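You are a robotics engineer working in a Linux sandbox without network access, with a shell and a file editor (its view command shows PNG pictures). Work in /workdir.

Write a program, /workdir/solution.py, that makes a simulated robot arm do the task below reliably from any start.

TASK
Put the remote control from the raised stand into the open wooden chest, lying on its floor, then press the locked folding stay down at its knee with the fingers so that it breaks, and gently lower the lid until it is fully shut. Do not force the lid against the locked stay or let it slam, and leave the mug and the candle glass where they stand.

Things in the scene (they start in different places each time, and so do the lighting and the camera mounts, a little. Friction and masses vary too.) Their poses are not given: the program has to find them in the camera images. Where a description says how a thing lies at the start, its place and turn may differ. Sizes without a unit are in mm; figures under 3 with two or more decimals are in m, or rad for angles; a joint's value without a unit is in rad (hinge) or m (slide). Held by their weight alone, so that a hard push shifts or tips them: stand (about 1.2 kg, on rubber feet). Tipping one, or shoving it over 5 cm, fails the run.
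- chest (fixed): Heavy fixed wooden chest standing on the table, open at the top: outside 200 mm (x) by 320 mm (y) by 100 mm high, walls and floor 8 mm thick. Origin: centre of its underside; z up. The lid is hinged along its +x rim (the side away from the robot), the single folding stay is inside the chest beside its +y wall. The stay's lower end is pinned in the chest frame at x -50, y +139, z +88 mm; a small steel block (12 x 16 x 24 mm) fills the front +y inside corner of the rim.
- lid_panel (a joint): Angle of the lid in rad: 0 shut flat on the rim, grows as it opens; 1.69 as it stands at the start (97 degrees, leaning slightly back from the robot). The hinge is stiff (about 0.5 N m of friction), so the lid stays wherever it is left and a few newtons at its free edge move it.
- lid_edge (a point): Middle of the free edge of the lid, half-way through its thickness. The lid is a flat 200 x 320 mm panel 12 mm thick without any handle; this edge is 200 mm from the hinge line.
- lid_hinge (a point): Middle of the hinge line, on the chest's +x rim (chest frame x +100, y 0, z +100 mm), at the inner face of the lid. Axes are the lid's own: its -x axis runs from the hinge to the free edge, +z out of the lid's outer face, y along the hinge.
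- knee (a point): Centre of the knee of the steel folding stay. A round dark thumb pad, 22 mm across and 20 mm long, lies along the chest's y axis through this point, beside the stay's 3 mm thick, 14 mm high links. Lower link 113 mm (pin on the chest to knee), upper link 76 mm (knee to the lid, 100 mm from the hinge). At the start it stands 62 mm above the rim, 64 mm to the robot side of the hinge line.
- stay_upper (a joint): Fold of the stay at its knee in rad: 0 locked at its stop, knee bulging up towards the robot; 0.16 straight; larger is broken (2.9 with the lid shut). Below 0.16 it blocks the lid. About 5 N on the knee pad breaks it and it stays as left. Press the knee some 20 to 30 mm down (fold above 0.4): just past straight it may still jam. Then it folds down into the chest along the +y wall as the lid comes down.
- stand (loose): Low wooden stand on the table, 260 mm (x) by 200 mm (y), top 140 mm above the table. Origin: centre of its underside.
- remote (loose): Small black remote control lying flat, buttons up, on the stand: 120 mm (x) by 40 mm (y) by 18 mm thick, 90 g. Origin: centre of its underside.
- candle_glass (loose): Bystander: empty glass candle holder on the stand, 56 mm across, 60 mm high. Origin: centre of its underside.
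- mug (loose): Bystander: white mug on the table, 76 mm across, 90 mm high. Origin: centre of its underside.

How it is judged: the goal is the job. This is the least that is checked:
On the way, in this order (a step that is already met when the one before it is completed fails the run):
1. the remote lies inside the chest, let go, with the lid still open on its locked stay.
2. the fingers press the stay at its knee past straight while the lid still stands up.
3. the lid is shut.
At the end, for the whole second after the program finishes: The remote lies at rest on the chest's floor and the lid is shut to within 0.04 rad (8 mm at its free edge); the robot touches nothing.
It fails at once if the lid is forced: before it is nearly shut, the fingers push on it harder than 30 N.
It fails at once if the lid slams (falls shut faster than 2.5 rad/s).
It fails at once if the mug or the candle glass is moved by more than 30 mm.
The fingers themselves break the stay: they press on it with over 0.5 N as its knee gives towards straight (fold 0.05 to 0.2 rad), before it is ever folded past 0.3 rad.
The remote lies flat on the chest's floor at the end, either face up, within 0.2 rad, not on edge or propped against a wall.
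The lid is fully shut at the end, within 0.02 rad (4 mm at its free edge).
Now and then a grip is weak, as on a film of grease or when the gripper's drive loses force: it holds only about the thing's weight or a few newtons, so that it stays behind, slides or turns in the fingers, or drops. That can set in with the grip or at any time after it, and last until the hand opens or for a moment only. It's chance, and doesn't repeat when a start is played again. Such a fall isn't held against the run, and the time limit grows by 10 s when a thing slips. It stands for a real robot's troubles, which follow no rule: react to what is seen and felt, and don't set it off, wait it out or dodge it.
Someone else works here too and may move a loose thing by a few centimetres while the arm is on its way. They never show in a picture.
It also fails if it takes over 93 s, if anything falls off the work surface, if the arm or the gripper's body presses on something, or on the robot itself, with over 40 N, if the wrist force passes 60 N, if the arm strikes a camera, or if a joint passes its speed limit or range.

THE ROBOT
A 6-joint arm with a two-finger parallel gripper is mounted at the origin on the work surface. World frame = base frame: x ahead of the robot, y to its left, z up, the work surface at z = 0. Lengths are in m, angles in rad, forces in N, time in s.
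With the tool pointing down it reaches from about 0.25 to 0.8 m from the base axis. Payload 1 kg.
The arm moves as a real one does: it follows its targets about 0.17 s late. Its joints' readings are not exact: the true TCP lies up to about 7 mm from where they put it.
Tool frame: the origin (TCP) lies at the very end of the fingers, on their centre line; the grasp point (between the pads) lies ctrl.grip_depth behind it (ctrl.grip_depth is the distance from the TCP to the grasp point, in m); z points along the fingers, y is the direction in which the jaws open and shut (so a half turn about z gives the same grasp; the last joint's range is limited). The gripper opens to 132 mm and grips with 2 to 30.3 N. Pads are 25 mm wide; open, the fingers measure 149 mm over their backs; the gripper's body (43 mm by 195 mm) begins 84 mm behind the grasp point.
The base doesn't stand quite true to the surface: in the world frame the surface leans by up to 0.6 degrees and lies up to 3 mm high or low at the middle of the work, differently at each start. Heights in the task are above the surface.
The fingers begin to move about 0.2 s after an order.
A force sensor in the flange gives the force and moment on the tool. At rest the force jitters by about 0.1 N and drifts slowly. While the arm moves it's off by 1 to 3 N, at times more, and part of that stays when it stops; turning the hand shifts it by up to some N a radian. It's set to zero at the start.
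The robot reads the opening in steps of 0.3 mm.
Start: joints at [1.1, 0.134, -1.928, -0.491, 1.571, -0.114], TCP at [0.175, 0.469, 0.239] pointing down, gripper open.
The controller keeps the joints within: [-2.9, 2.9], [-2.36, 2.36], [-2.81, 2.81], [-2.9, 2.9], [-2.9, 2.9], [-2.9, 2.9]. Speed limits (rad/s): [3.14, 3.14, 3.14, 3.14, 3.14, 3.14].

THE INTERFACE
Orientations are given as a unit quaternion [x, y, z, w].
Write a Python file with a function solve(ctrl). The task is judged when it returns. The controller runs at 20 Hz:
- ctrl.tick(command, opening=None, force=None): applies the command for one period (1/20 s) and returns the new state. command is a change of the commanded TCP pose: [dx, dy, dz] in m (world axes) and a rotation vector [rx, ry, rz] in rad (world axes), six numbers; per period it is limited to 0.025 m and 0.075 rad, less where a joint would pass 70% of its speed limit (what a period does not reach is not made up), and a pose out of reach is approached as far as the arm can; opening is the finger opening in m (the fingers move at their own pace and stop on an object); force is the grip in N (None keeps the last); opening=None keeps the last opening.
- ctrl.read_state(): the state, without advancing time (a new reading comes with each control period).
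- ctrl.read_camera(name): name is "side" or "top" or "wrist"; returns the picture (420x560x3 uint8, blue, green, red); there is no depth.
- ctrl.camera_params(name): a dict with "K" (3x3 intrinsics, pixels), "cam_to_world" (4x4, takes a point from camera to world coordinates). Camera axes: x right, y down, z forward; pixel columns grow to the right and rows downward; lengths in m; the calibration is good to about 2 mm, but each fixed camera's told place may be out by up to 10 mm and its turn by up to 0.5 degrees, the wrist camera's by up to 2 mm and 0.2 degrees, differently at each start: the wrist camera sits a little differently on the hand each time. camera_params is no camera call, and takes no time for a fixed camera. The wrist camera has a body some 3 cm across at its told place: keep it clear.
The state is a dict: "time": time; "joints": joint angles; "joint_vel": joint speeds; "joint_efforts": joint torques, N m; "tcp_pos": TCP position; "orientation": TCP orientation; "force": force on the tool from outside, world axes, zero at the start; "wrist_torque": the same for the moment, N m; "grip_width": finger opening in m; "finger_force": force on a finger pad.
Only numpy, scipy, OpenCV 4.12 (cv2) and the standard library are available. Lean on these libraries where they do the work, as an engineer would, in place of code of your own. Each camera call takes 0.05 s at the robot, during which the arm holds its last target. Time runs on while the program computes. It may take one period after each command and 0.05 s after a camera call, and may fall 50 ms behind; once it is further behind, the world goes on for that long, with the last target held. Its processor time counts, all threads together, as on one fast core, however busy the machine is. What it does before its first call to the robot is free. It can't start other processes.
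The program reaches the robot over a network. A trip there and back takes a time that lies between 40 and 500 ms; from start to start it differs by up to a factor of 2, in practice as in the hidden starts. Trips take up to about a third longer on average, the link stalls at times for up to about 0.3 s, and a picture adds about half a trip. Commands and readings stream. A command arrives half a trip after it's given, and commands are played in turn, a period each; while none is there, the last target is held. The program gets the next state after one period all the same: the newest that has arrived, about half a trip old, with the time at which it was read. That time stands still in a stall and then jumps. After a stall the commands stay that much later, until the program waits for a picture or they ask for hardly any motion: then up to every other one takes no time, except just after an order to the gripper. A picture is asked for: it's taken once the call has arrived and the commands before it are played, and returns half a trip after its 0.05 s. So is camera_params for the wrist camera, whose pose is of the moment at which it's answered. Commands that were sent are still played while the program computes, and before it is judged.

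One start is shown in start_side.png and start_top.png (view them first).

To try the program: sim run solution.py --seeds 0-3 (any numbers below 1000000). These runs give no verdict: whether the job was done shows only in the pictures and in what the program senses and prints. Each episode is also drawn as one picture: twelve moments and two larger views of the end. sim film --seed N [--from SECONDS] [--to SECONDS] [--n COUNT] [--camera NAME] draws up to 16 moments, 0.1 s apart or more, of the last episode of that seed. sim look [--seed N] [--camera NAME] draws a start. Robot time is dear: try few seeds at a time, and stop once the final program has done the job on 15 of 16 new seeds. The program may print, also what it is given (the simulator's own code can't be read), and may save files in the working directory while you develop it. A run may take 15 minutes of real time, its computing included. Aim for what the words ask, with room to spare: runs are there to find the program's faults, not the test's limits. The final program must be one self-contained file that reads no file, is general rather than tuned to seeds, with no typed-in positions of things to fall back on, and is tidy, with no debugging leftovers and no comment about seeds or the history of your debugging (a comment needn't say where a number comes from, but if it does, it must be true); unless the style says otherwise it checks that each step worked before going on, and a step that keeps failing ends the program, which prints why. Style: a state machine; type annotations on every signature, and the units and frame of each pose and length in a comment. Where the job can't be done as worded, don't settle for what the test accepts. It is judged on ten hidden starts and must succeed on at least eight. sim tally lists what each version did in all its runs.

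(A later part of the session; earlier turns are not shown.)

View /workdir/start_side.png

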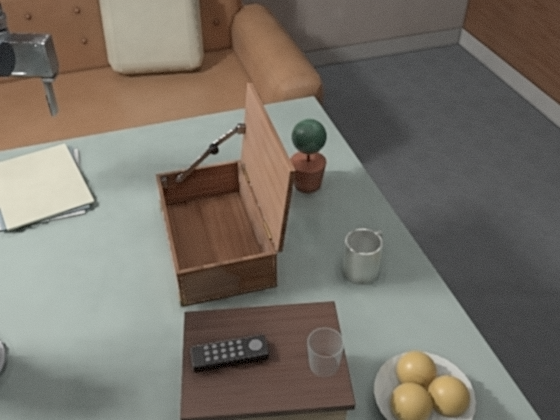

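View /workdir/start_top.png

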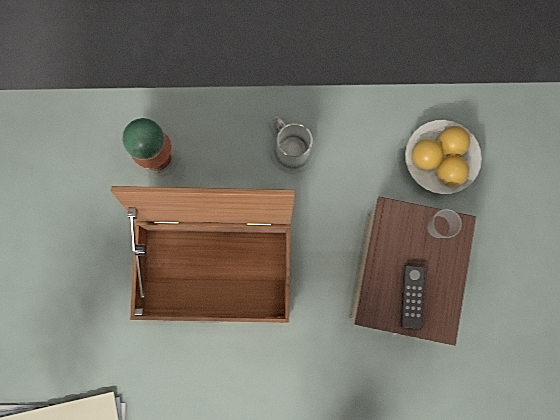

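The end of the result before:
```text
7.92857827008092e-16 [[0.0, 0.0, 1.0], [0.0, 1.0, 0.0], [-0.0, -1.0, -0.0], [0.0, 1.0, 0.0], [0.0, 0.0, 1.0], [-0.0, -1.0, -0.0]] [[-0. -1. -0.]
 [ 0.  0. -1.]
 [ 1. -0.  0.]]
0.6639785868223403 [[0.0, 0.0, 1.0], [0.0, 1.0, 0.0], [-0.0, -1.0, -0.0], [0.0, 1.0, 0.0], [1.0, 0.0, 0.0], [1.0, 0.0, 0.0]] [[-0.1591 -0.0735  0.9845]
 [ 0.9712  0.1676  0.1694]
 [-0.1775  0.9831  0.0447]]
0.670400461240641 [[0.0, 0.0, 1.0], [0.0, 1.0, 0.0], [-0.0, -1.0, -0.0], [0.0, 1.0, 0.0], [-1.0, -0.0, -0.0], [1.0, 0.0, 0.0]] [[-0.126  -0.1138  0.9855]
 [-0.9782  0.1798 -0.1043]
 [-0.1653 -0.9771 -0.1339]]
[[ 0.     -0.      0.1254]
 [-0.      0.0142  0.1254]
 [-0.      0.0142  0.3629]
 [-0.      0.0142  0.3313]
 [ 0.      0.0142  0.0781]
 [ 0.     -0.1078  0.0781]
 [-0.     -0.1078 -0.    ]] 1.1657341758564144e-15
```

```bash
cd /workdir; cat > t1.py <<'E'
import cv2,numpy as np,pickle
ims=[cv2.imread(f'pics/look_{i}.png') for i in range(10,22)]
out=[]
for im in ims[:9]:
    f=cv2.GaussianBlur(im.astype(np.float32),(0,0),0.8)
    w=(f[...,2]-f[...,1])/(f.sum(2)+30)
    out.append(cv2.applyColorMap(np.clip((w+0.08)/0.25*255,0,255).astype(np.uint8),cv2.COLORMAP_JET))
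cv2.imwrite('m1.png',np.vstack([np.hstack(out[i:i+3]) for i in (0,3,6)]))
D=pickle.load(open('d/p0.pkl','rb'))
cv2.imwrite('m2.png',np.hstack([cv2.resize(D['wrist2'][0][90:360,270:560],None,fx=3,fy=3,interpolation=cv2.INTER_CUBIC),cv2.resize(D['top'][0][100:370,130:460],None,fx=3,fy=3,interpolation=cv2.INTER_CUBIC)]))
E
python3 t1.py
```

View /workdir/m1.png

View /workdir/m2.png

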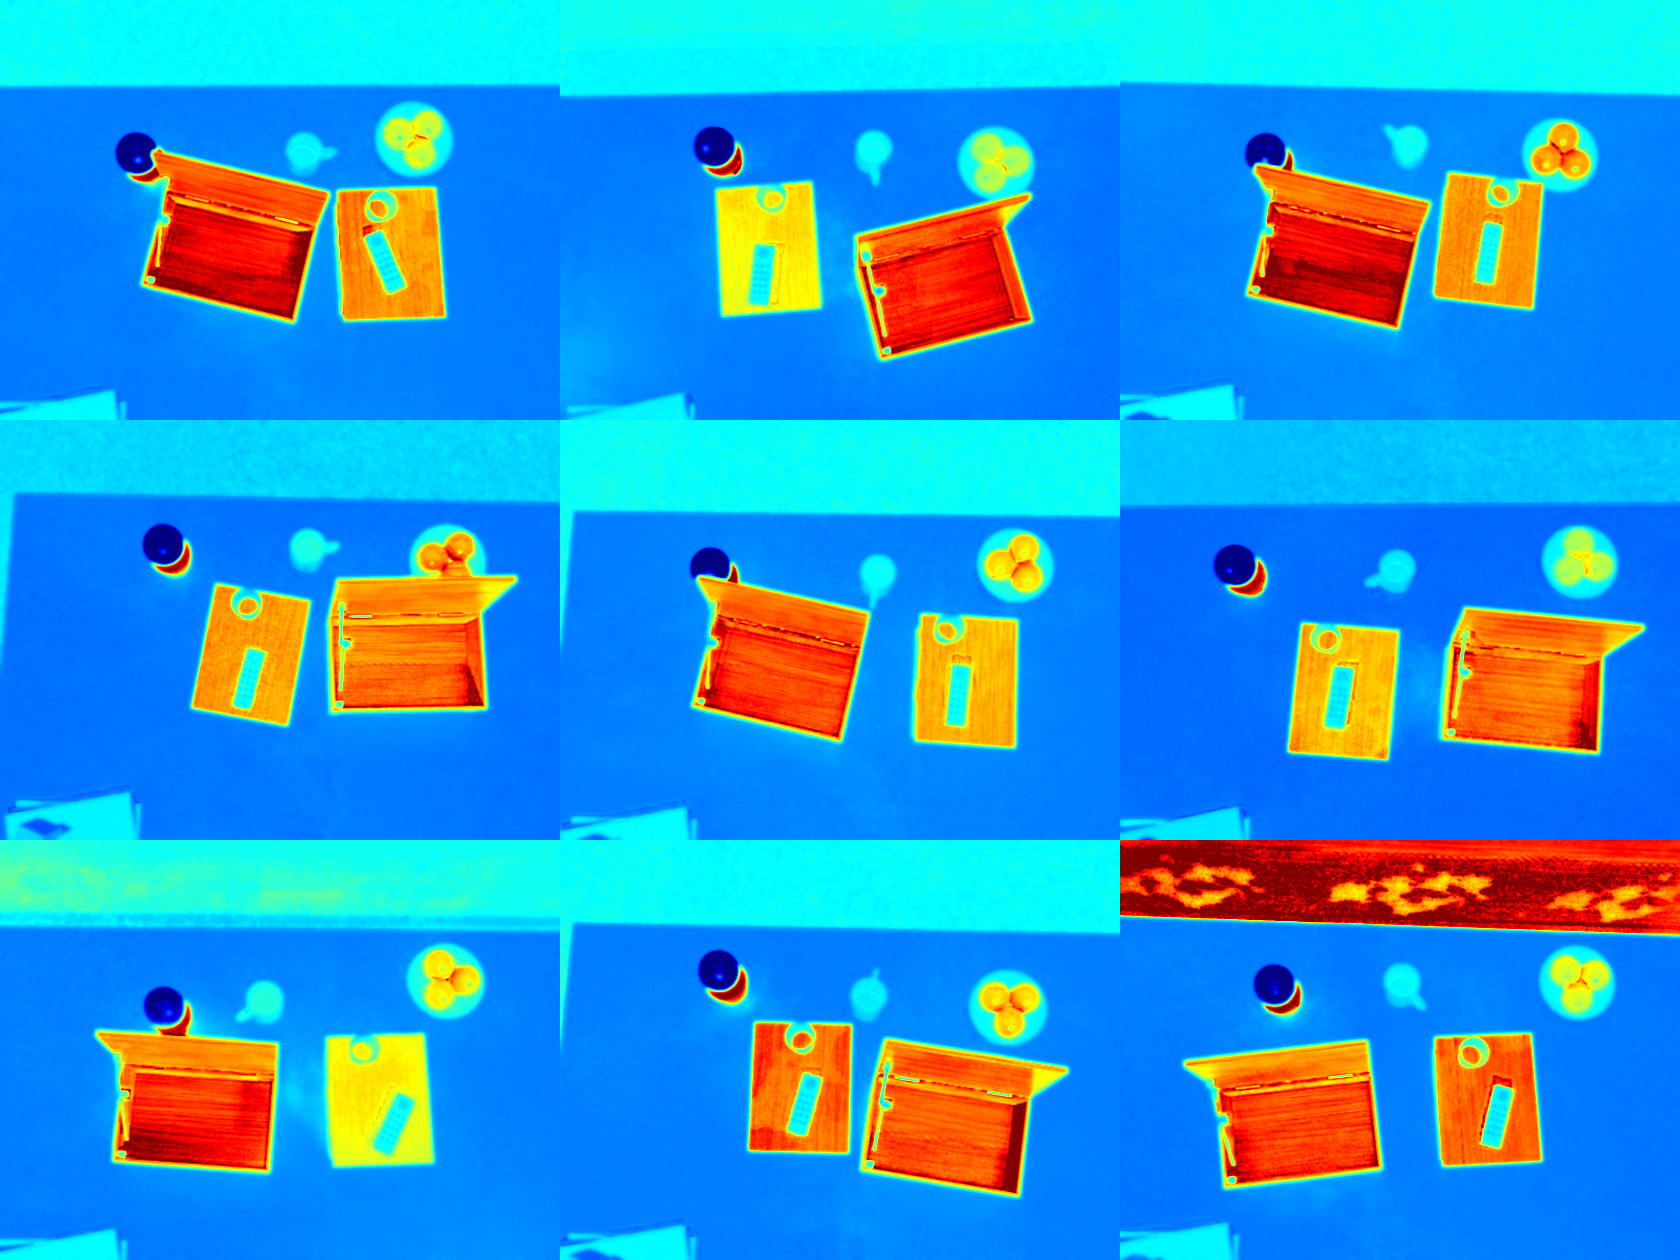

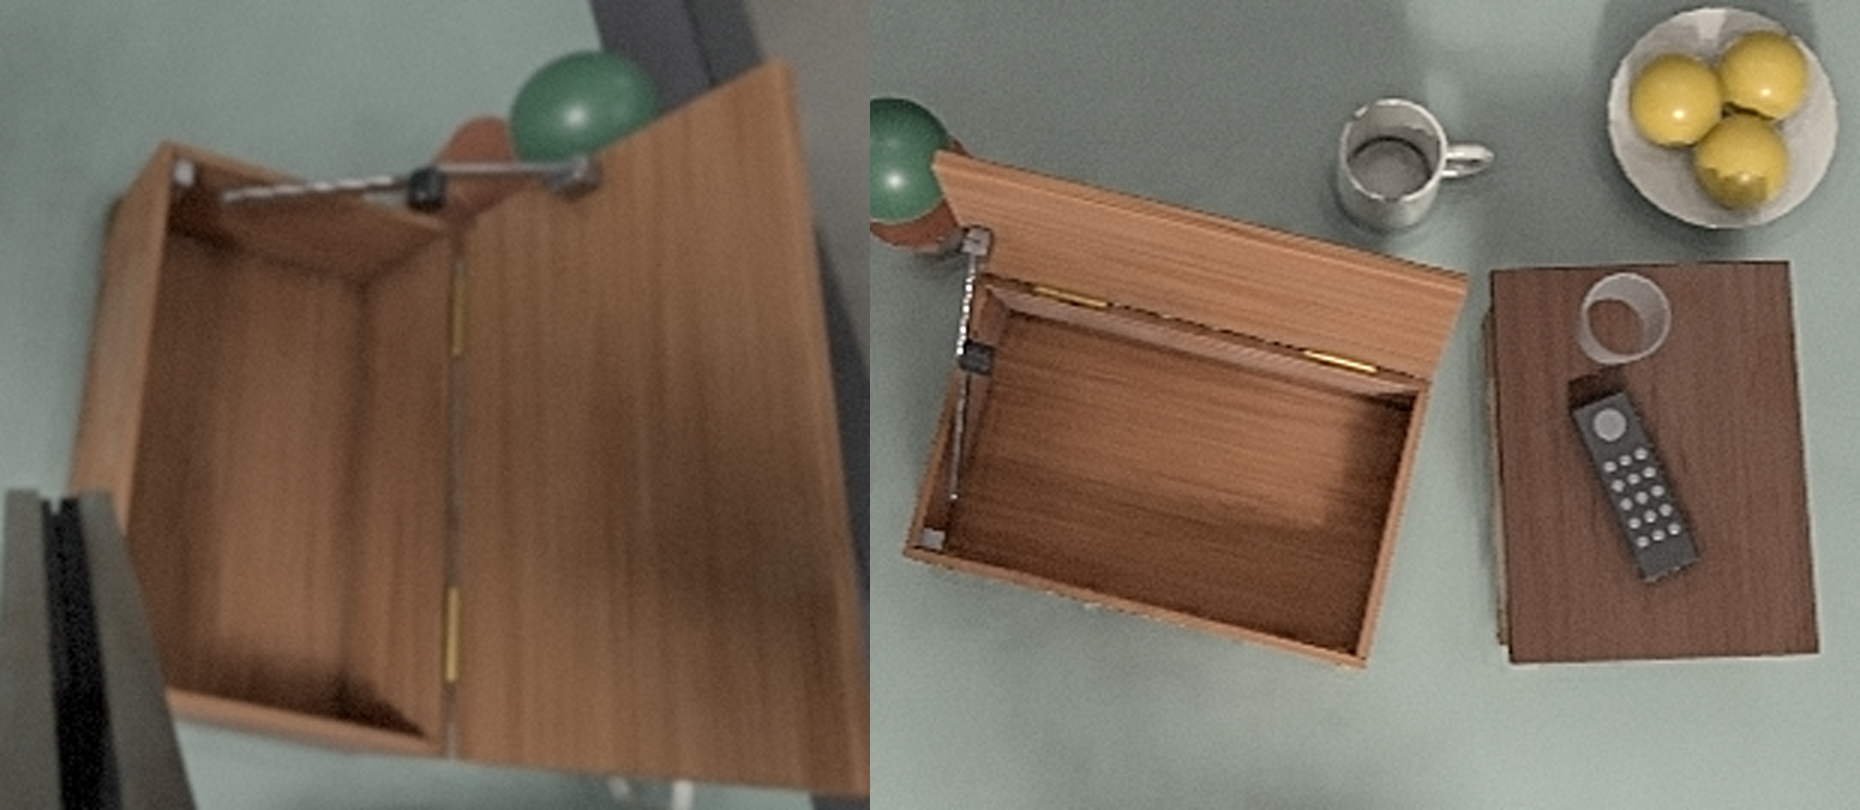

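```bash
cd /workdir; cat > p1_base.py <<'E'
"""Put the remote into the chest, break the lid's stay at its knee and shut the lid.

Conventions
  Lengths are in m, angles in rad, forces in N and times in s.
  A pose is a 4x4 matrix that takes points from a thing's own frame to the frame
  named in its comment.
  World frame:  the robot's base; x ahead, y to the left, z up.
  Chest frame:  centre of the chest's underside; +x towards the hinge, z up.
  Stand frame:  centre of the stand's underside; x along its long side, z up.
  Remote frame: centre of the remote's body; x along its length, z through its faces.
  Tool frame:   the fingertips; z along the fingers, y along the jaws' travel,
                +x towards the wrist camera.
"""
from __future__ import annotations

import itertools
from dataclasses import dataclass, field
from enum import Enum, auto
from typing import Any, Callable, Sequence

import cv2
import numpy as np
from scipy.optimize import least_squares
from scipy.spatial.transform import Rotation

Array = np.ndarray

# ---------------------------------------------------------------- the things' shapes
CHEST_HALF = (0.100, 0.160)           # m, chest frame: half the outside size in x, y
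RIM_Z = 0.100                         # m, chest frame
WALL = 0.008                          # m, thickness of the walls and the floor
HINGE = (0.100, 0.0, 0.100)           # m, chest frame
LID_LENGTH = 0.200                    # m, from the hinge to the free edge
LID_THICKNESS = 0.012                 # m
LID_OPEN = 1.69                       # rad, the lid's angle on its locked stay
STAY_PIN = (-0.050, 0.139, 0.088)     # m, chest frame: lower end of the stay
KNEE = (0.036, 0.127, 0.162)          # m, chest frame: centre of the locked knee's pad
PAD_RADIUS = 0.011                    # m
STAND_HALF = (0.130, 0.100)           # m, stand frame: half the size in x, y
STAND_Z = 0.140                       # m, stand frame: its top
REMOTE_HALF = np.array([0.060, 0.020, 0.009])  # m, remote frame: half the size
GLASS_HEIGHT = 0.060                  # m


class StepFailed(Exception):
    """A step did not work; the message says why."""


# ---------------------------------------------------------------- geometry
def make_pose(position: Sequence[float], yaw: float = 0.0, pitch: float = 0.0,
              roll: float = 0.0) -> Array:
    """Pose at a position (m), turned about z, then y, then x (rad)."""
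    pose = np.eye(4)
    pose[:3, :3] = Rotation.from_euler("ZYX", [yaw, pitch, roll]).as_matrix()
    pose[:3, 3] = position
    return pose


def hand_pose(position: Sequence[float], tilt: float = 0.0, yaw: float = 0.0) -> Array:
    """Tool pose at a position (m): fingers down, then swung by tilt (rad) towards yaw."""
    return make_pose(position, yaw, -tilt, np.pi)


def shifted(pose: Array, offset: Sequence[float]) -> Array:
    """The pose moved by an offset (m) along the axes of the frame it is given in."""
    return make_pose(offset) @ pose


def transform(pose: Array, points: Array | Sequence[float]) -> Array:
    """Points (m) taken from a pose's own frame to the frame it is given in."""
    return np.asarray(points) @ pose[:3, :3].T + pose[:3, 3]


def yaw_of(pose: Array) -> float:
    """Heading (rad) of a pose's x axis."""
    return float(np.arctan2(pose[1, 0], pose[0, 0]))


def pose_step(start: Array, end: Array) -> Array:
    """Translation (m) and rotation vector (rad) between two poses, world axes."""
    turn = Rotation.from_matrix(end[:3, :3] @ start[:3, :3].T)
    return np.concatenate([end[:3, 3] - start[:3, 3], turn.as_rotvec()])


def stepped(pose: Array, step: Array) -> Array:
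    """The pose after a translation (m) and rotation vector (rad), world axes."""
    result = shifted(pose, step[:3])
    result[:3, :3] = Rotation.from_rotvec(step[3:]).as_matrix() @ pose[:3, :3]
    return result


CUBE = np.array(list(itertools.product((-1.0, 1.0), repeat=3)))


@dataclass
class Box:
    pose: Array  # of its centre, in the world frame unless said otherwise
    half: Array  # m, half its size along its own axes

    def corners(self) -> Array:
        return transform(self.pose, CUBE * self.half)

    def distance(self, points: Array) -> Array:
        """Signed distance (m) of points from the surface, negative inside."""
        excess = np.abs((points - self.pose[:3, 3]) @ self.pose[:3, :3]) - self.half
        return (np.linalg.norm(np.maximum(excess, 0.0), axis=-1)
                + np.minimum(excess.max(axis=-1), 0.0))


def box_in(frame: Array, low: Sequence[float], high: Sequence[float]) -> Box:
    """The box between two corners (m) given in a frame whose pose is known."""
    pose = frame.copy()
    pose[:3, 3] = transform(frame, np.add(low, high) / 2)
    return Box(pose, np.abs(np.subtract(high, low)) / 2)


def chest_boxes(chest: Array, lid_angle: float) -> list[Box]:
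    """The chest's body and its lid, for a chest pose in the world frame."""
    x, y = CHEST_HALF
    lid = chest @ make_pose(HINGE, pitch=lid_angle)
    return [box_in(chest, (-x, -y, 0.0), (x, y, RIM_Z)),
            box_in(lid, (-LID_LENGTH, -y, 0.0), (0.0, y, LID_THICKNESS))]


def stand_box(stand: Array) -> Box:
    """The stand, for its pose in the world frame."""
    x, y = STAND_HALF
    return box_in(stand, (-x, -y, 0.0), (x, y, STAND_Z))


def hand_boxes(tool: Array, opening: float) -> list[Box]:
    """Both fingers and the gripper's body, for a tool pose and a finger opening (m)."""
    fingers = [box_in(tool, (-0.0125, side * opening / 2, -0.0955),
                      (0.0125, side * (opening / 2 + 0.0085), 0.0)) for side in (-1, 1)]
    return fingers + [box_in(tool, (-0.0215, -0.0975, -0.165), (0.0215, 0.0975, -0.0955))]


E
cat > p2_vision.py <<'E'
# ---------------------------------------------------------------- vision
MAP_CELL = 0.004                      # m, cell size of plan views
MAP_LOW = np.array([0.15, -0.60])     # m, world frame: a corner of the area searched
MAP_SHAPE = (190, 300)                # cells along world x and y


@dataclass
class View:
    image: Array        # blue, green, red
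    intrinsics: Array   # 3x3, pixels
    pose: Array         # of the camera, world frame
    occluders: list[Box] = field(default_factory=list)

    def __post_init__(self) -> None:
        smooth = cv2.GaussianBlur(self.image.astype(np.float32), (0, 0), 0.8)
        blue, green, red = cv2.split(smooth)
        total = blue + green + red
        self.warmth = red - green
        self.redness = self.warmth / (total + 30.0)
        self.wood = np.clip((self.redness - 0.015) / 0.04, 0.0, 1.0)
        grey = np.clip((0.045 - np.abs(self.redness)) / 0.03, 0.0, 1.0)
        dark = np.clip((1.0 - total / np.percentile(total[::8, ::8], 80)) / 0.3, 0.0, 1.0)
        self.black = (grey * dark).astype(np.float32)

    def project(self, points: Array) -> Array:
        """Pixels of points (m, world frame)."""
        rays = (points - self.pose[:3, 3]) @ self.pose[:3, :3] @ self.intrinsics.T
        return rays[..., :2] / np.maximum(rays[..., 2:], 0.02)

    def plan(self, channel: Array, height: float) -> Array:
        """A channel as a plan view of the level at a height (m, world frame)."""
        cells = np.float32([[0, 0], [MAP_SHAPE[1], 0], [0, MAP_SHAPE[0]], MAP_SHAPE[::-1]])
        points = np.c_[MAP_LOW + cells[:, ::-1] * MAP_CELL, np.full(4, height)]
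        rays = (points - self.pose[:3, 3]) @ self.pose[:3, :3] @ self.intrinsics.T
        along_y = (rays[1] - rays[0]) / MAP_SHAPE[1]
        along_x = (rays[2] - rays[0]) / MAP_SHAPE[0]
        return cv2.warpPerspective(channel, np.c_[along_y, along_x, rays[0]], MAP_SHAPE[::-1],
                                   flags=cv2.INTER_LINEAR | cv2.WARP_INVERSE_MAP)

    def mask(self, boxes: Sequence[Box], margin: int = 0) -> Array:
        """1 where the boxes appear in the picture, grown by a margin in pixels."""
        mask = np.zeros(self.image.shape[:2], np.uint8)
        for box in boxes:
            hull = cv2.convexHull(np.round(self.project(box.corners())).astype(np.int32))
            cv2.fillConvexPoly(mask, hull, 1)
        return cv2.dilate(mask, np.ones((2 * margin + 1,) * 2, np.uint8))


def sample(channel: Array, pixels: Array, outside: float = 0.0) -> Array:
    """A channel's values at a two-dimensional array of pixels."""
    return cv2.remap(channel, pixels.astype(np.float32), None, cv2.INTER_LINEAR,
                     borderMode=cv2.BORDER_CONSTANT, borderValue=outside)


Rectangle = tuple[float, float, float, float]  # m, a thing's frame: x from, to, y from, to


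def search_plan(layers: Sequence[tuple[Array, Rectangle, Rectangle]],
                yaws: Array) -> tuple[float, float, float, float]:
    """Best (score, x, y, yaw) of a pattern in plan views (m and rad, world frame).

    Each layer is a plan view, a rectangle that should be bright in it and a larger
    one whose remainder should be dark. A perfect match scores 1.
    """
    reach = max(np.hypot(np.abs(outer[:2]).max(), np.abs(outer[2:]).max())
                for _, _, outer in layers)
    cells = int(reach / MAP_CELL) + 1
    dx, dy = np.mgrid[-cells:cells + 1, -cells:cells + 1] * MAP_CELL
    best = (-np.inf, 0.0, 0.0, 0.0)
    for yaw in yaws:
        x, y = np.cos(yaw) * dx + np.sin(yaw) * dy, np.cos(yaw) * dy - np.sin(yaw) * dx
        score = np.zeros(MAP_SHAPE, np.float32)
        for plan, *rectangles in layers:
            inner, outer = [(x >= a) & (x <= b) & (y >= c) & (y <= d)
                            for a, b, c, d in rectangles]
            ring = outer & ~inner
            kernel = (inner / inner.sum() - ring / ring.sum()).astype(np.float32)
            score += cv2.filter2D(plan, -1, kernel, borderType=cv2.BORDER_CONSTANT)
        _, peak, _, (column, row) = cv2.minMaxLoc(score)
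        place = MAP_LOW + np.array([row, column]) * MAP_CELL
        best = max(best, (peak / len(layers), place[0], place[1], yaw))
    return best


def match_outline(view: View, channel: Array, boxes: Sequence[Box], reach: int,
                  least_step: float) -> tuple[Array, Array, Array, int]:
    """Look across the boxes' predicted outline for the place where a channel falls off.

    Returns, for each point found, its weights on the boxes' corners, its pixel and the
    outline's normal there; and the number of points looked for.
    """
    weights, normals, hidden = [], [], []
    corners = view.project(np.vstack([box.corners() for box in boxes]))
    unit = np.eye(len(corners))
    for index in range(len(boxes)):
        own = corners[8 * index:8 * index + 8]
        hull = cv2.convexHull(own.astype(np.float32), returnPoints=False).ravel() + 8 * index
        cover = view.mask([*boxes[:index], *boxes[index + 1:]], 1) | view.mask(view.occluders, 6)
        for a, b in zip(hull, np.roll(hull, -1)):
            along = corners[b] - corners[a]
            length = np.linalg.norm(along)
            count = int(min(length / 4, 40))
            if count < 2:
                continue
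            share = np.linspace(0, 1, count + 2)[1:-1, None]
            weights.append((1 - share) * unit[a] + share * unit[b])
            normals.append(np.tile([along[1] / length, -along[0] / length], (count, 1)))
            hidden.append(sample(cover, (weights[-1] @ corners)[None], 1)[0] > 0)
    seen = ~np.concatenate(hidden)
    weight, normal = np.vstack(weights)[seen], np.vstack(normals)[seen]
    if not seen.any():
        return weight, normal, normal, 0
    pixels = weight @ corners
    offsets = np.arange(-reach - 1.5, reach + 1.6, 0.25)
    profile = sample(channel, pixels[:, None] + offsets[:, None] * normal[:, None], np.nan)
    fall = np.nan_to_num(profile[:, :-12] - profile[:, 12:])
    offset = offsets[6:-6][fall.argmax(axis=1)]
    found = fall.max(axis=1) > least_step
    return weight[found], (pixels + offset[:, None] * normal)[found], normal[found], len(pixels)


def fit_outline(views: Sequence[tuple[View, Array]], model: Callable[[Array], list[Box]],
                guess: Sequence[float], spread: Sequence[float], reaches: Sequence[int],
                least_step: float) -> tuple[Array, float]:
    """Fit a model's parameters so that its outline lies on a channel's edges in each view.

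    The spread says how far each parameter may be from the guess; the reaches are the
    search widths of the rounds in pixels. Also returns the share of the outline that fits.
    """
    scaled = np.zeros(len(guess))
    support = 0.0
    for reach in reaches:
        boxes = model(guess + scaled * spread)
        matches = [match_outline(view, channel, boxes, reach, least_step)
                   for view, channel in views]

        def residuals(trial: Array) -> Array:
            corners = np.vstack([box.corners() for box in model(guess + trial * spread)])
            errors = [((weight @ view.project(corners) - pixel) * normal).sum(axis=1)
                      for (view, _), (weight, pixel, normal, _) in zip(views, matches)]
            return np.concatenate([trial, *errors])

        fit = least_squares(residuals, scaled, loss="cauchy", f_scale=max(1.0, reach / 4),
                            max_nfev=8, ftol=1e-3)
        scaled = fit.x
        fitting = np.count_nonzero(np.abs(fit.fun[len(guess):]) < 2.0)
        support = fitting / max(sum(match[3] for match in matches), 20)
    return guess + scaled * spread, support


def fit_chest(view: View, chest: Array, lid_angle: float, spread: Sequence[float],
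              reaches: Sequence[int]) -> tuple[Array, float, float]:
    """Refined chest pose (world frame), lid angle (rad) and the share of outline that fits.

    The spread is that of x, y, z (m), yaw and the lid's angle (rad).
    """
    fit, support = fit_outline(
        [(view, view.warmth)], lambda p: chest_boxes(make_pose(p[:3], p[3]), p[4]),
        [*chest[:3, 3], yaw_of(chest), lid_angle], spread, reaches, 8.0)
    return make_pose(fit[:3], fit[3]), float(fit[4]), support


def find_chest(view: View) -> Array:
    """Pose (world frame) of the open chest in a picture from above."""
    x, y = CHEST_HALF
    edge = transform(make_pose(HINGE, pitch=LID_OPEN), (-LID_LENGTH, 0.0, LID_THICKNESS))
    score, *place, yaw = search_plan(
        [(view.plan(view.wood, RIM_Z), (-x, x, -y, y), (-x - 0.03, x, -y - 0.03, y + 0.03)),
         (view.plan(view.wood, edge[2]), (edge[0] - 0.025, edge[0], -y, y),
          (edge[0] - 0.025, edge[0] + 0.025, -y - 0.02, y + 0.02))],
        np.arange(-0.72, 0.73, 0.08))
    chest, _, support = fit_chest(view, make_pose((*place, 0.0), yaw), LID_OPEN,
                                  (0.02, 0.02, 0.001, 0.1, 0.001), (10, 5, 3))
    if score < 0.5 or support < 0.5:
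        raise StepFailed("the chest is not to be seen from above")
    return chest


def find_stand(view: View, chest: Array) -> Array:
    """Pose (world frame) of the stand in a picture from above."""
    x, y = STAND_HALF
    wood = view.wood * (1 - view.mask(chest_boxes(chest, LID_OPEN), 2))
    score, *place, yaw = search_plan(
        [(view.plan(wood, STAND_Z), (-x, x, -y, y), (-x - 0.02, x + 0.02, -y - 0.02, y + 0.02))],
        np.arange(-0.72, 0.73, 0.04))
    if score < 0.4:
        raise StepFailed("the stand is not to be seen from above")
    return make_pose((*place, 0.0), yaw)


E
cat > t2.py <<'E'
import pickle,time,glob
exec(open('p1_base.py').read().replace('from __future__ import annotations','')+open('p2_vision.py').read())
cv2.setNumThreads(1)
np.set_printoptions(precision=4,suppress=True,linewidth=170)
D=pickle.load(open('d/p0.pkl','rb'));P=D['top'][1]
def draw(v,boxes,im,col=(0,255,0)):
    for b in boxes:
        c=v.project(b.corners())
        for i in range(8):
            for j in (1,2,4):
                if i&j==0: cv2.line(im,tuple((c[i]*16).astype(int)),tuple((c[i|j]*16).astype(int)),col,1,cv2.LINE_AA,4)
out=[]
for i in range(10,22):
    im=cv2.imread(f'pics/look_{i}.png');t=time.time();v=View(im,P['K'],P['cam_to_world'])
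    c=find_chest(v);t1=time.time();s=find_stand(v,c);t2=time.time()
    r=search_plan([(v.plan(v.black,0.158),(-.06,.06,-.02,.02),(-.072,.072,-.032,.032))],np.arange(0,np.pi,.13))
    print(c[:3,3],round(yaw_of(c),3),fit_chest(v,c,1.69,(.02,.02,.001,.1,.1),(3,))[1:],s[:2,3],round(yaw_of(s),2),np.array(r),np.array([t1-t,t2-t1,time.time()-t2]))
    im=im.copy();draw(v,chest_boxes(c,1.69)+[stand_box(s),Box(make_pose((r[1],r[2],.149),r[3]),REMOTE_HALF),Box(c@make_pose(KNEE),np.array([.011,.01,.011]))],im);out.append(im)
cv2.imwrite('m1.png',np.vstack([np.hstack(out[i:i+3]) for i in (0,3,6,9)]))
E
python3 t2.py
```

View /workdir/m1.png

```text
[0.5559 0.1412 0.0083] -0.249 (1.690887355022632, np.float64(0.9370629370629371)) [ 0.558 -0.176] 0.0 [ 0.7093  0.538  -0.164   0.39  ] [0.7277 0.3801 0.2332]
[ 0.4784 -0.1757 -0.0289] 0.237 (1.7097832997544553, np.float64(1.0)) [0.57 0.18] 0.08 [0.7543 0.518  0.192  3.12  ] [0.5355 0.2933 0.2388]
[ 0.5401  0.1762 -0.0087] -0.234 (1.692176397433959, np.float64(0.9436619718309859)) [ 0.582 -0.136] -0.12 [ 0.6999  0.89   -0.472   1.56  ] [0.4356 0.3333 0.2286]
[ 0.5845 -0.234  -0.0415] 0.01 (1.6891819109744108, np.float64(0.8958333333333334)) [0.598 0.096] -0.2 [0.686 0.546 0.1   2.86 ] [0.4517 0.3306 0.2175]
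[ 0.5563  0.1698 -0.0266] -0.235 (1.7015148182386857, np.float64(0.9645390070921985)) [ 0.542 -0.208] -0.08 [ 0.6883  0.886  -0.472   1.56  ] [0.4576 0.3009 0.2312]
[ 0.5088 -0.2209 -0.0364] -0.106 (1.7123660504884017, np.float64(1.0)) [0.526 0.148] -0.08 [0.7751 0.51   0.156  2.99  ] [0.4478 0.2947 0.2309]
[ 0.513   0.2125 -0.0064] -0.084 (1.6744162803752483, np.float64(0.9290780141843972)) [ 0.546 -0.156] 0.0 [ 0.7129  0.494  -0.18    2.73  ] [0.4364 0.3215 0.246 ]
[ 0.475  -0.1776 -0.0095] -0.17 (1.7098837082724698, np.float64(1.0)) [0.57  0.116] -0.04 [0.749 0.534 0.108 2.86 ] [0.4497 0.3664 0.2443]
[ 0.489   0.2475 -0.0096] 0.104 (1.6787276216504317, np.float64(0.9014084507042254)) [ 0.546 -0.132] 0.04 [ 0.6746  0.51   -0.148   2.86  ] [0.535  0.335  0.2752]
[ 0.5007 -0.2302 -0.0432] 0.155 (1.718680403583155, np.float64(1.0)) [0.586 0.116] -0.04 [0.6536 0.89   0.54   1.56  ] [0.4521 0.3111 0.2548]
[ 0.5589  0.1522 -0.0207] -0.217 (1.6612774099097627, np.float64(0.9788732394366197)) [ 0.526 -0.2  ] -0.12 [ 0.5814  0.51   -0.188   3.12  ] [0.4978 0.3378 0.2729]
[ 0.5074  0.1397 -0.0268] -0.235 (1.6921239203437204, np.float64(0.9785714285714285)) [ 0.574 -0.184] -0.16 [ 0.6868  0.542  -0.184   3.12  ] [0.4847 0.3426 0.2499]
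```

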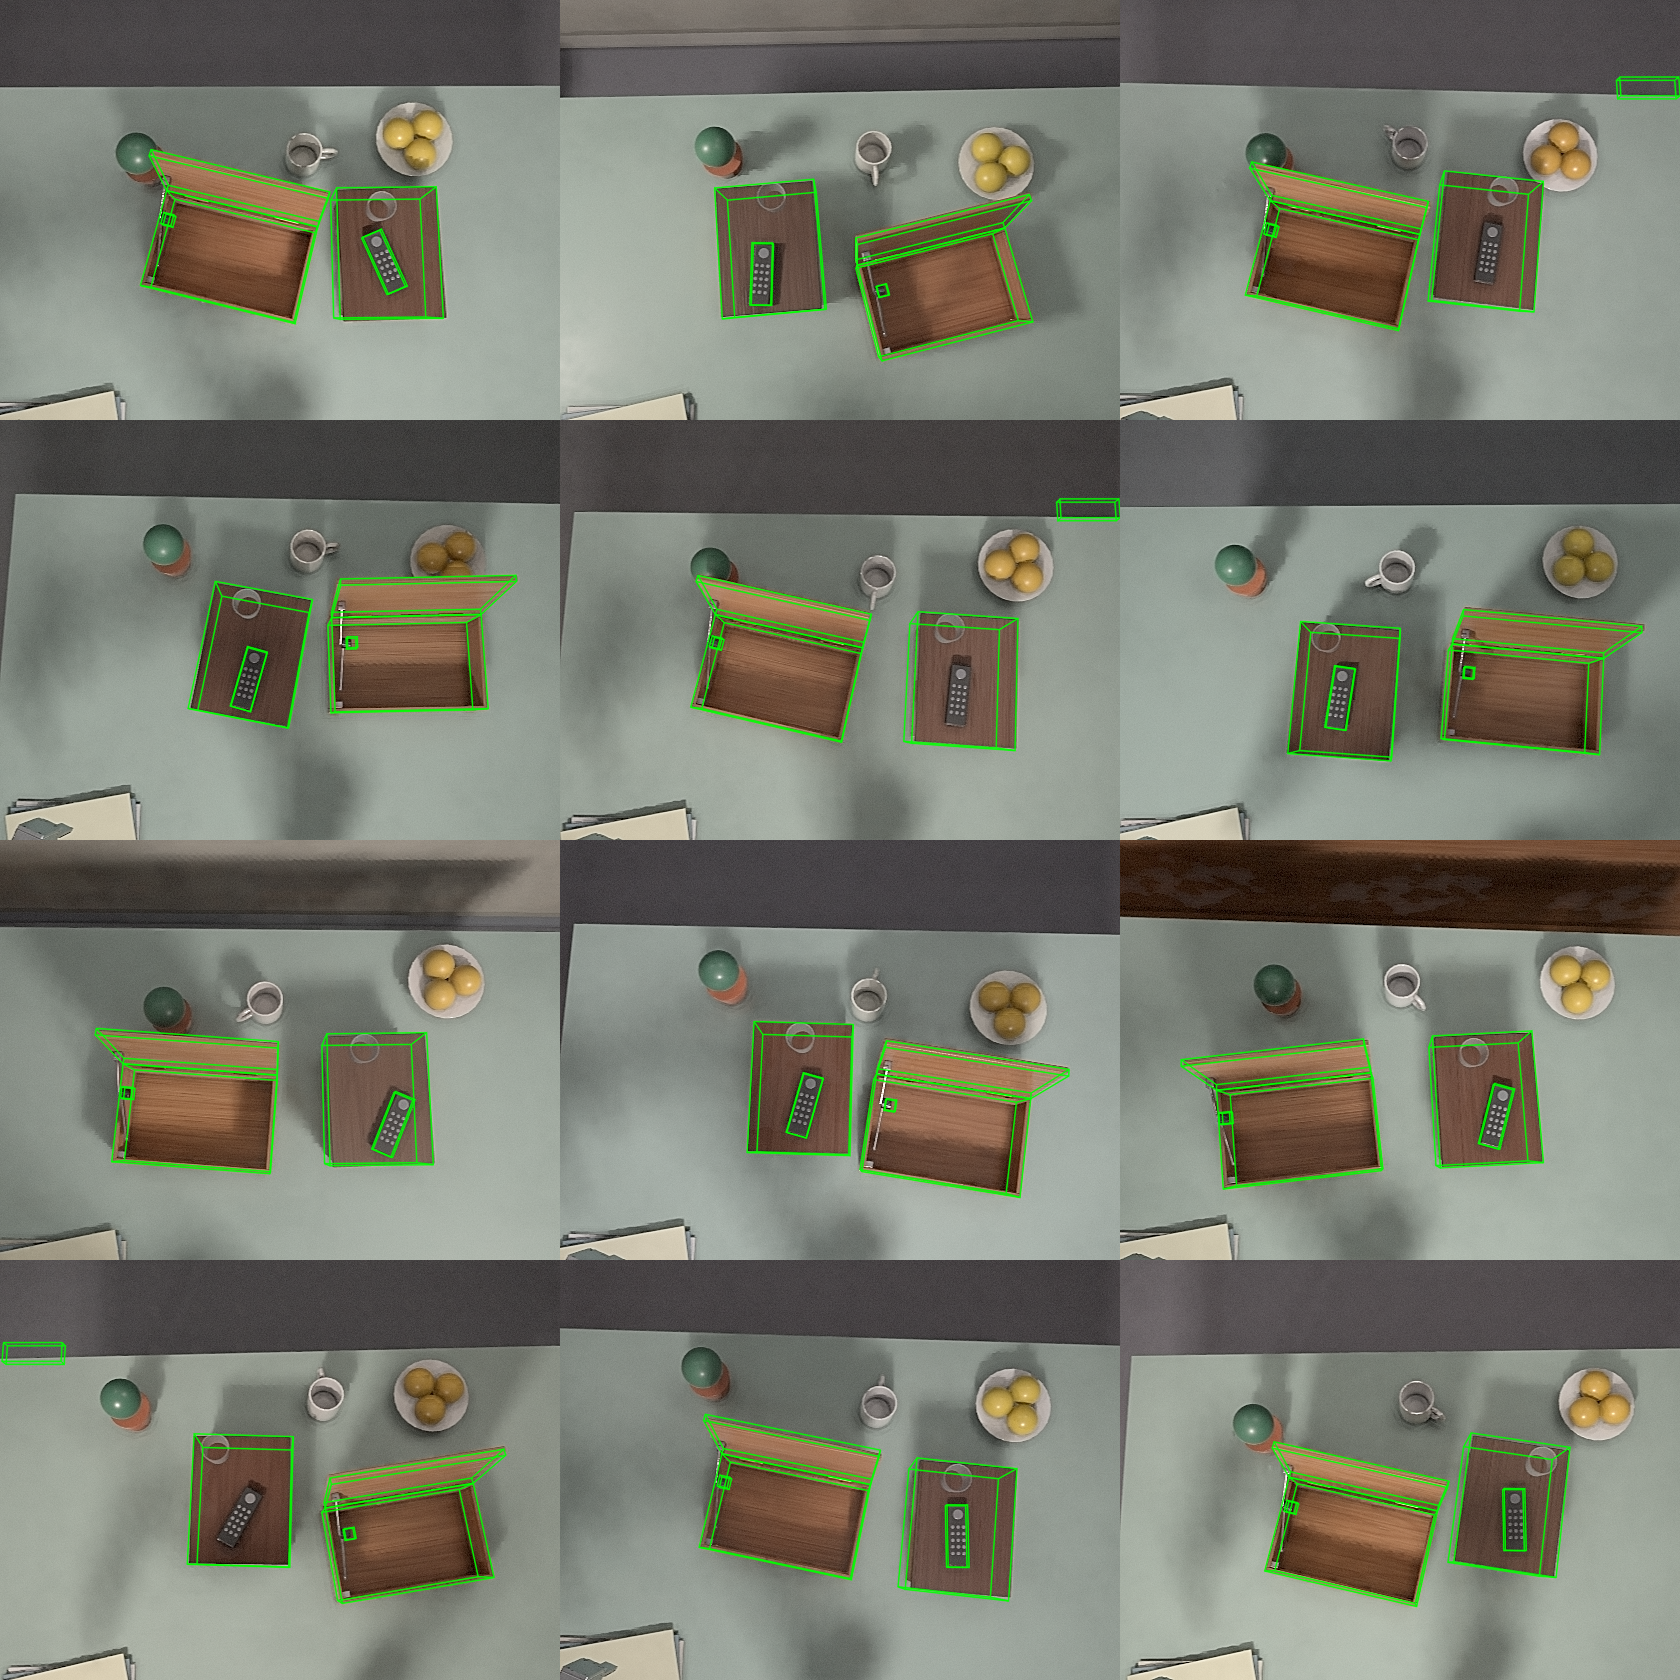

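```bash
cd /workdir; python3 - <<'E'
s=open('p2_vision.py').read()
s=s.replace('''            return np.concatenate([trial, *errors])

        fit = least_squares(residuals, scaled, loss="cauchy", f_scale=max(1.0, reach / 4),
                            max_nfev=8, ftol=1e-3)
''','''            error = np.concatenate(errors)
            return np.concatenate([trial, error / np.hypot(1.0, error / outlier)])

        outlier = max(1.5, reach / 2)  # pixels; larger errors count less and less
        fit = least_squares(residuals, scaled, max_nfev=8, ftol=1e-3)
''').replace("np.abs(fit.fun[len(guess):]) < 2.0","np.abs(fit.fun[len(guess):]) < 1.2")
s=s.replace("borderType=cv2.BORDER_CONSTANT","borderType=cv2.BORDER_REPLICATE").replace("(190, 300)","(170, 280)").replace("-0.60]","-0.56]")
s=s.replace("(0.02, 0.02, 0.001, 0.1, 0.001)","(0.02, 0.02, 1e-4, 0.1, 1e-4)")
open('p2_vision.py','w').write(s)
E
python3 t2.py | cut -c1-170
cat > p3_arm.py <<'E'
# ---------------------------------------------------------------- the arm
PERIOD = 0.05                         # s
FULL_OPENING = 0.130                  # m
FREE_SPEED = 0.30                     # m/s
TURN_SPEED = 0.9                      # rad/s
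RAMP_TIME = 0.35                      # s, to speed up or slow down


class Arm:
    """Straight moves, waits and pictures. All poses are tool poses in the world frame."""

    def __init__(self, ctrl: Any) -> None:
        self.ctrl = ctrl
        self.state = ctrl.read_state()
        self.target = self.pose  # what has been commanded so far
        self.opening = FULL_OPENING
        self.cameras = {name: ctrl.camera_params(name) for name in ("top", "side", "wrist")}
        # Pose of the wrist camera, tool frame.
        self.mount = np.linalg.inv(self.pose) @ self.cameras["wrist"]["cam_to_world"]

    @property
    def pose(self) -> Array:
        """The pose that the joints' readings give."""
        pose = make_pose(self.state["tcp_pos"])
        pose[:3, :3] = Rotation.from_quat(self.state["orientation"]).as_matrix()
        return pose

    @property
    def force(self) -> Array:
        """Force on the tool (N, world axes), with the sensor's wandering offset."""
        return np.asarray(self.state["force"])

    @property
    def width(self) -> float:
        """Measured finger opening (m)."""
        return float(self.state["grip_width"])

    def command(self, target: Array) -> None:
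        """Spend one period on a small step to a pose."""
        self.state = self.ctrl.tick(pose_step(self.target, target), opening=self.opening,
                                    force=GRIP_FORCE)
        self.target = target

    def wait(self, duration: float) -> None:
        for _ in range(round(duration / PERIOD)):
            self.command(self.target)

    def follow(self, path: Callable[[float], Array], duration: float,
               stop: Callable[[], bool] | None = None) -> bool:
        """Run along path(0..1), taking duration (s) plus a ramp. False if stopped early."""
        cruise = max(1, int(np.ceil(duration / PERIOD)))
        ramp = np.hanning(round(RAMP_TIME / PERIOD) + 2)[1:-1]
        progress = np.cumsum(np.convolve(np.ones(cruise), ramp))
        for share in progress / progress[-1]:
            self.command(path(share))
            if stop is not None and stop():
                return False
        return True

    def move(self, goal: Array, speed: float = FREE_SPEED,
             stop: Callable[[], bool] | None = None) -> bool:
        """Command a straight move at a speed (m/s). False if stopped early."""
        start, step = self.target, pose_step(self.target, goal)
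        duration = max(np.linalg.norm(step[:3]) / speed, np.linalg.norm(step[3:]) / TURN_SPEED)
        return self.follow(lambda share: stepped(start, share * step), duration, stop)

    def settle(self, stop: Callable[[], bool] | None = None) -> bool:
        """Wait until the commands sent have been played out. False if stopped early."""
        sent = self.state["time"]
        while self.state["time"] < sent + 1.6:
            self.command(self.target)
            if stop is not None and stop():
                return False
            if (self.state["time"] > sent + 0.2 and np.abs(self.state["joint_vel"]).max() < 0.012
                    and self.at_target()):
                break
        return True

    def at_target(self) -> bool:
        error = pose_step(self.pose, self.target)
        return np.linalg.norm(error[:3]) < 0.003 and np.linalg.norm(error[3:]) < 0.015

    def go(self, goal: Array, speed: float = FREE_SPEED) -> None:
        """Move through free space and stop there, making up for any step the arm cut short."""
        for _ in range(3):
            self.move(goal, speed)
            self.settle()
            if self.at_target():
                return
            self.target = self.pose
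        raise StepFailed(f"the arm does not reach {np.round(goal[:3, 3], 3)}")

    def set_fingers(self, opening: float) -> None:
        """Order a finger opening (m) and wait until the fingers are there or on something."""
        self.opening = opening
        before, ordered = self.width, self.state["time"]
        last_width, last_change = before, ordered
        while self.state["time"] < ordered + 2.5 and abs(self.width - opening) > 0.002:
            self.command(self.target)
            if abs(self.width - last_width) > 0.0005:
                last_width, last_change = self.width, self.state["time"]
            elif abs(self.width - before) > 0.002 and self.state["time"] > last_change + 0.2:
                return

    def look(self, camera: str) -> View:
        """A picture, taken with the arm at rest."""
        image = self.ctrl.read_camera(camera)
        self.state = self.ctrl.read_state()
        params = self.cameras[camera]
        pose = self.pose @ self.mount if camera == "wrist" else params["cam_to_world"]
        return View(image, params["K"], pose, hand_boxes(self.pose, self.width))


E
cat > rec.py <<'E'


# ---- development recorder
import pickle as _pk, os as _os, time as _tm
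class _Rec:
    def __init__(s, c): s.c=c; s.log=[]; s.grip_depth=c.grip_depth; s.views=[]
    def tick(s,cmd,opening=None,force=None):
        st=s.c.tick(cmd,opening=opening,force=force); s.log.append((np.array(cmd),opening,st)); return st
    def read_state(s): return s.c.read_state()
    def read_camera(s,n): return s.c.read_camera(n)
    def camera_params(s,n): return s.c.camera_params(n)
_solve=solve; _look=Arm.look
def _l(self,cam):
    v=_look(self,cam); self.ctrl.views.append(dict(cam=cam,t=self.state['time'],image=v.image,K=v.intrinsics,pose=v.pose,tool=self.pose,width=self.width)); return v
Arm.look=_l
def solve(ctrl):
    np.set_printoptions(precision=4,suppress=True,linewidth=170)
    r=_Rec(ctrl)
    try: _solve(r)
    finally:
        n='/workdir/d/r%d.pkl'%(_tm.time()*1000%1e8); _pk.dump(dict(log=r.log,views=r.views),open(n,'wb')); print(n)
E
cat > pr1.py <<'E'
GRIP_FORCE=20.
def solve(ctrl):
    a=Arm(ctrl); v=a.look('top'); chest=find_chest(v); stand=find_stand(v,chest)
    r=search_plan([(v.plan(v.black,0.158),(-.06,.06,-.02,.02),(-.072,.072,-.032,.032))],np.arange(-1.57,1.57,.13))
    print(a.state['time'],chest[:3,3],yaw_of(chest),r)
    a.move(shifted(a.target,(0,0,.1)))
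    VP=hand_pose((-0.04,0,0.35),0.55)
    a.go(chest@VP); v=a.look('wrist')
    chest,l,s=fit_chest(v,chest,LID_OPEN,(.015,.015,.01,.03,.01),(24,10,4,3)); print(a.state['time'],chest[:3,3],yaw_of(chest),l,s)
    a.look('side')
    a.opening=.09
    a.go(hand_pose((r[1]-.015,r[2],.30),.15,r[3])); a.look('wrist')
    a.go(hand_pose((r[1]-.015,r[2],.24),.15,r[3])); a.look('wrist')
    a.go(hand_pose((r[1],r[2],.18),.15,r[3])); a.look('wrist')
    a.move(shifted(a.target,(0,0,.07)))
    a.opening=0
    a.go(chest@hand_pose((0,-.02,.25),.15)); a.look('wrist')
    d=np.array([np.sin(.6),0,-np.cos(.6)]);k=np.array(KNEE)
    a.go(chest@hand_pose(k-d*.1,.6)); a.look('wrist')
    a.go(chest@hand_pose(k-d*.025,.6),.1); a.look('wrist'); f0=a.force
    print('press',a.state['time'])
    stop=lambda: np.linalg.norm(a.force-f0)>16
    print(a.move(chest@hand_pose(k+d*.019,.6),.015,stop)); a.settle(); print(a.state['time'])
    a.go(chest@hand_pose(k-d*.1,.6)); a.look('wrist'); a.opening=.13
    a.go(chest@VP); v=a.look('wrist'); a.look('side')
    c2,l,s=fit_chest(v,chest,LID_OPEN-.06,(.002,.002,.002,.005,.1),(24,10,4,3)); print(a.state['time'],c2[:3,3],yaw_of(c2),l,s)
    if l>1.66: return
    a.opening=0
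    def P(ang,gap=0.):
        p=transform(make_pose(HINGE,pitch=ang),(-.17,0,.012+gap))
        return chest@hand_pose(p+[.0125,0,0])
    s=P(l,.015); a.go(shifted(s,(0,0,.07))); a.go(s,.1); f0=a.force; print('close',a.state['time'])
    print(a.follow(lambda u:P(l+(.06-l)*u),5,stop)); a.settle(); f0=a.force; print('final',a.state['time'],f0)
    stop=lambda: a.force[2]-f0[2]>5
    print(a.move(shifted(P(0),(0,0,-.008)),.003,stop)); print(np.linalg.inv(chest)@a.pose); a.wait(1); print(a.state['time'],a.force)
    a.move(shifted(a.target,(0,0,.05))); a.opening=.13;a.go(chest@VP); v=a.look('wrist'); a.look('side')
    c2,l,s=fit_chest(v,chest,0.02,(.002,.002,.002,.005,.1),(24,10,4,3)); print(a.state['time'],c2[:3,3],yaw_of(c2),l,s)
E
cat p1_base.py p2_vision.py p3_arm.py pr1.py rec.py > dev.py; sim run dev.py --seeds 0-1
```

```text
[0.557  0.1413 0.    ] -0.25 (1.7000447009142767, np.float64(0.9440559440559441)) [ 0.558 -0.176] 0.0 [ 0.7093  0.538  -0.164   0.39  ] [0.5006 0.3103 0.214 ]
[ 0.478  -0.1671 -0.    ] 0.236 (1.6810194693870788, np.float64(0.8014184397163121)) [0.57 0.18] 0.08 [0.7543 0.518  0.192  3.12  ] [0.5125 0.3126 0.2435]
[ 0.5392  0.1755 -0.    ] -0.236 (1.6823623089756312, np.float64(0.9366197183098591)) [ 0.582 -0.136] -0.12 [ 0.648  0.554 -0.012  2.99 ] [0.3999 0.2817 0.2115]
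[ 0.5778 -0.2289 -0.    ] 0.041 (1.651273910391046, np.float64(0.831081081081081)) [0.598 0.096] -0.2 [0.686 0.546 0.1   2.86 ] [0.4247 0.2841 0.2518]
[ 0.555   0.1699 -0.    ] -0.241 (1.670569707381436, np.float64(0.8041958041958042)) [ 0.542 -0.208] -0.08 [ 0.6241  0.51   -0.188   2.99  ] [0.414  0.2873 0.226 ]
[ 0.5076 -0.2087 -0.    ] -0.108 (1.6705492854735824, np.float64(0.7931034482758621)) [0.526 0.148] -0.08 [0.7751 0.51   0.156  2.99  ] [0.4643 0.3083 0.2214]
[ 0.5127  0.212  -0.    ] -0.082 (1.6683621616925306, np.float64(0.9366197183098591)) [ 0.546 -0.156] 0.0 [ 0.7129  0.494  -0.18    2.73  ] [0.4476 0.2851 0.2186]
[ 0.4766 -0.1757  0.    ] -0.169 (1.6993541329265744, np.float64(1.0)) [0.57  0.116] -0.04 [0.749 0.534 0.108 2.86 ] [0.4129 0.2947 0.2051]
[ 0.4868  0.2454 -0.    ] 0.09 (1.6679445029188622, np.float64(0.9020979020979021)) [ 0.546 -0.132] 0.04 [ 0.6746  0.51   -0.148   2.86  ] [0.4537 0.3138 0.2379]
[ 0.4997 -0.2158 -0.    ] 0.155 (1.6739349891588884, np.float64(0.7972027972027972)) [0.586 0.116] -0.04 [ 0.533  0.57  -0.368  0.13 ] [0.4386 0.3243 0.213 ]
[ 0.5489  0.1545 -0.    ] -0.217 (1.6587478550833246, np.float64(0.8251748251748252)) [ 0.526 -0.2  ] -0.12 [ 0.5814  0.51   -0.188   3.12  ] [0.4871 0.2926 0.2287]
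[ 0.5065  0.1407 -0.    ] -0.254 (1.6620897086532493, np.float64(0.7887323943661971)) [ 0.574 -0.184] -0.16 [ 0.6868  0.542  -0.184   3.12  ] [0.4481 0.2989 0.2157]
seed 0: ran (41.34 s, 0.18 s of it while the program computed)
  peaks (forces smoothed over 0.04 s; joint_speed as a share of its limit): {'wrist_N': 23.3, 'joint_speed': 0.62}
  printed:
    0.3833 [0.557  0.1415 0.    ] -0.25044633837400304 (0.7279758453369141, np.float64(0.538), np.float64(-0.16400000000000003), np.float64(0.38000000000000167))
    4.0667 [0.5507 0.1399 0.0088] -0.23693660246143408 1.6875485279429645 0.905
    press 15.2583
    True
    18.8167
    22.5583 [0.5509 0.14   0.0092] -0.23700828276986546 1.6167096590134113 0.8883248730964467
    close 25.7667
    True
    final 31.7333 [ 6.2253 -8.3213  1.0603]
    False
    [[ 1.     -0.      0.002  -0.0571]
     [-0.     -1.      0.0003  0.0003]
     [ 0.002  -0.0003 -1.      0.111 ]
     [ 0.      0.      0.      1.    ]]
    37.4083 [ -7.9048 -10.7277  18.5677]
    39.95 [0.5504 0.1403 0.0099] -0.23576518639814256 -0.010588357307317449 1.0
    /workdir/d/r16257306.pkl
seed 1: ran (43.16 s, 0.19 s of it while the program computed)
  peaks (forces smoothed over 0.04 s; joint_speed as a share of its limit): {'wrist_N': 22.84, 'joint_speed': 0.5}
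  printed:
    0.3833 [ 0.4671 -0.1505 -0.    ] 0.2249458316703094 (0.7787448167800903, np.float64(0.51), np.float64(0.21599999999999997), np.float64(-0.1399999999999988))
    4.8917 [ 0.474  -0.1688  0.0045] 0.24156854405004266 1.7044250572684554 0.8125
    press 17.7417
    True
    21.3333
    25.4167 [ 0.4739 -0.1691  0.0046] 0.24333629170338922 1.6530499562115644 0.7939698492462312
    close 28.4833
    True
    final 34.2667 [-4.8399 -0.6539  0.22  ]
    False
    [[ 1.      0.0001  0.0017 -0.0568]
     [ 0.0001 -1.     -0.0006  0.0001]
     [ 0.0017  0.0006 -1.      0.1135]
     [ 0.      0.      0.      1.    ]]
    38.9167 [-16.6659   5.84    18.4438]
    41.775 [ 0.4743 -0.1691  0.0047] 0.23468152725486965 0.006125487230021596 1.0
    /workdir/d/r16258762.pkl
seed 0 drawn, picture: /workdir/pics/film_3_0.png
seed 1 drawn, picture: /workdir/pics/film_3_1.png
2 run
```

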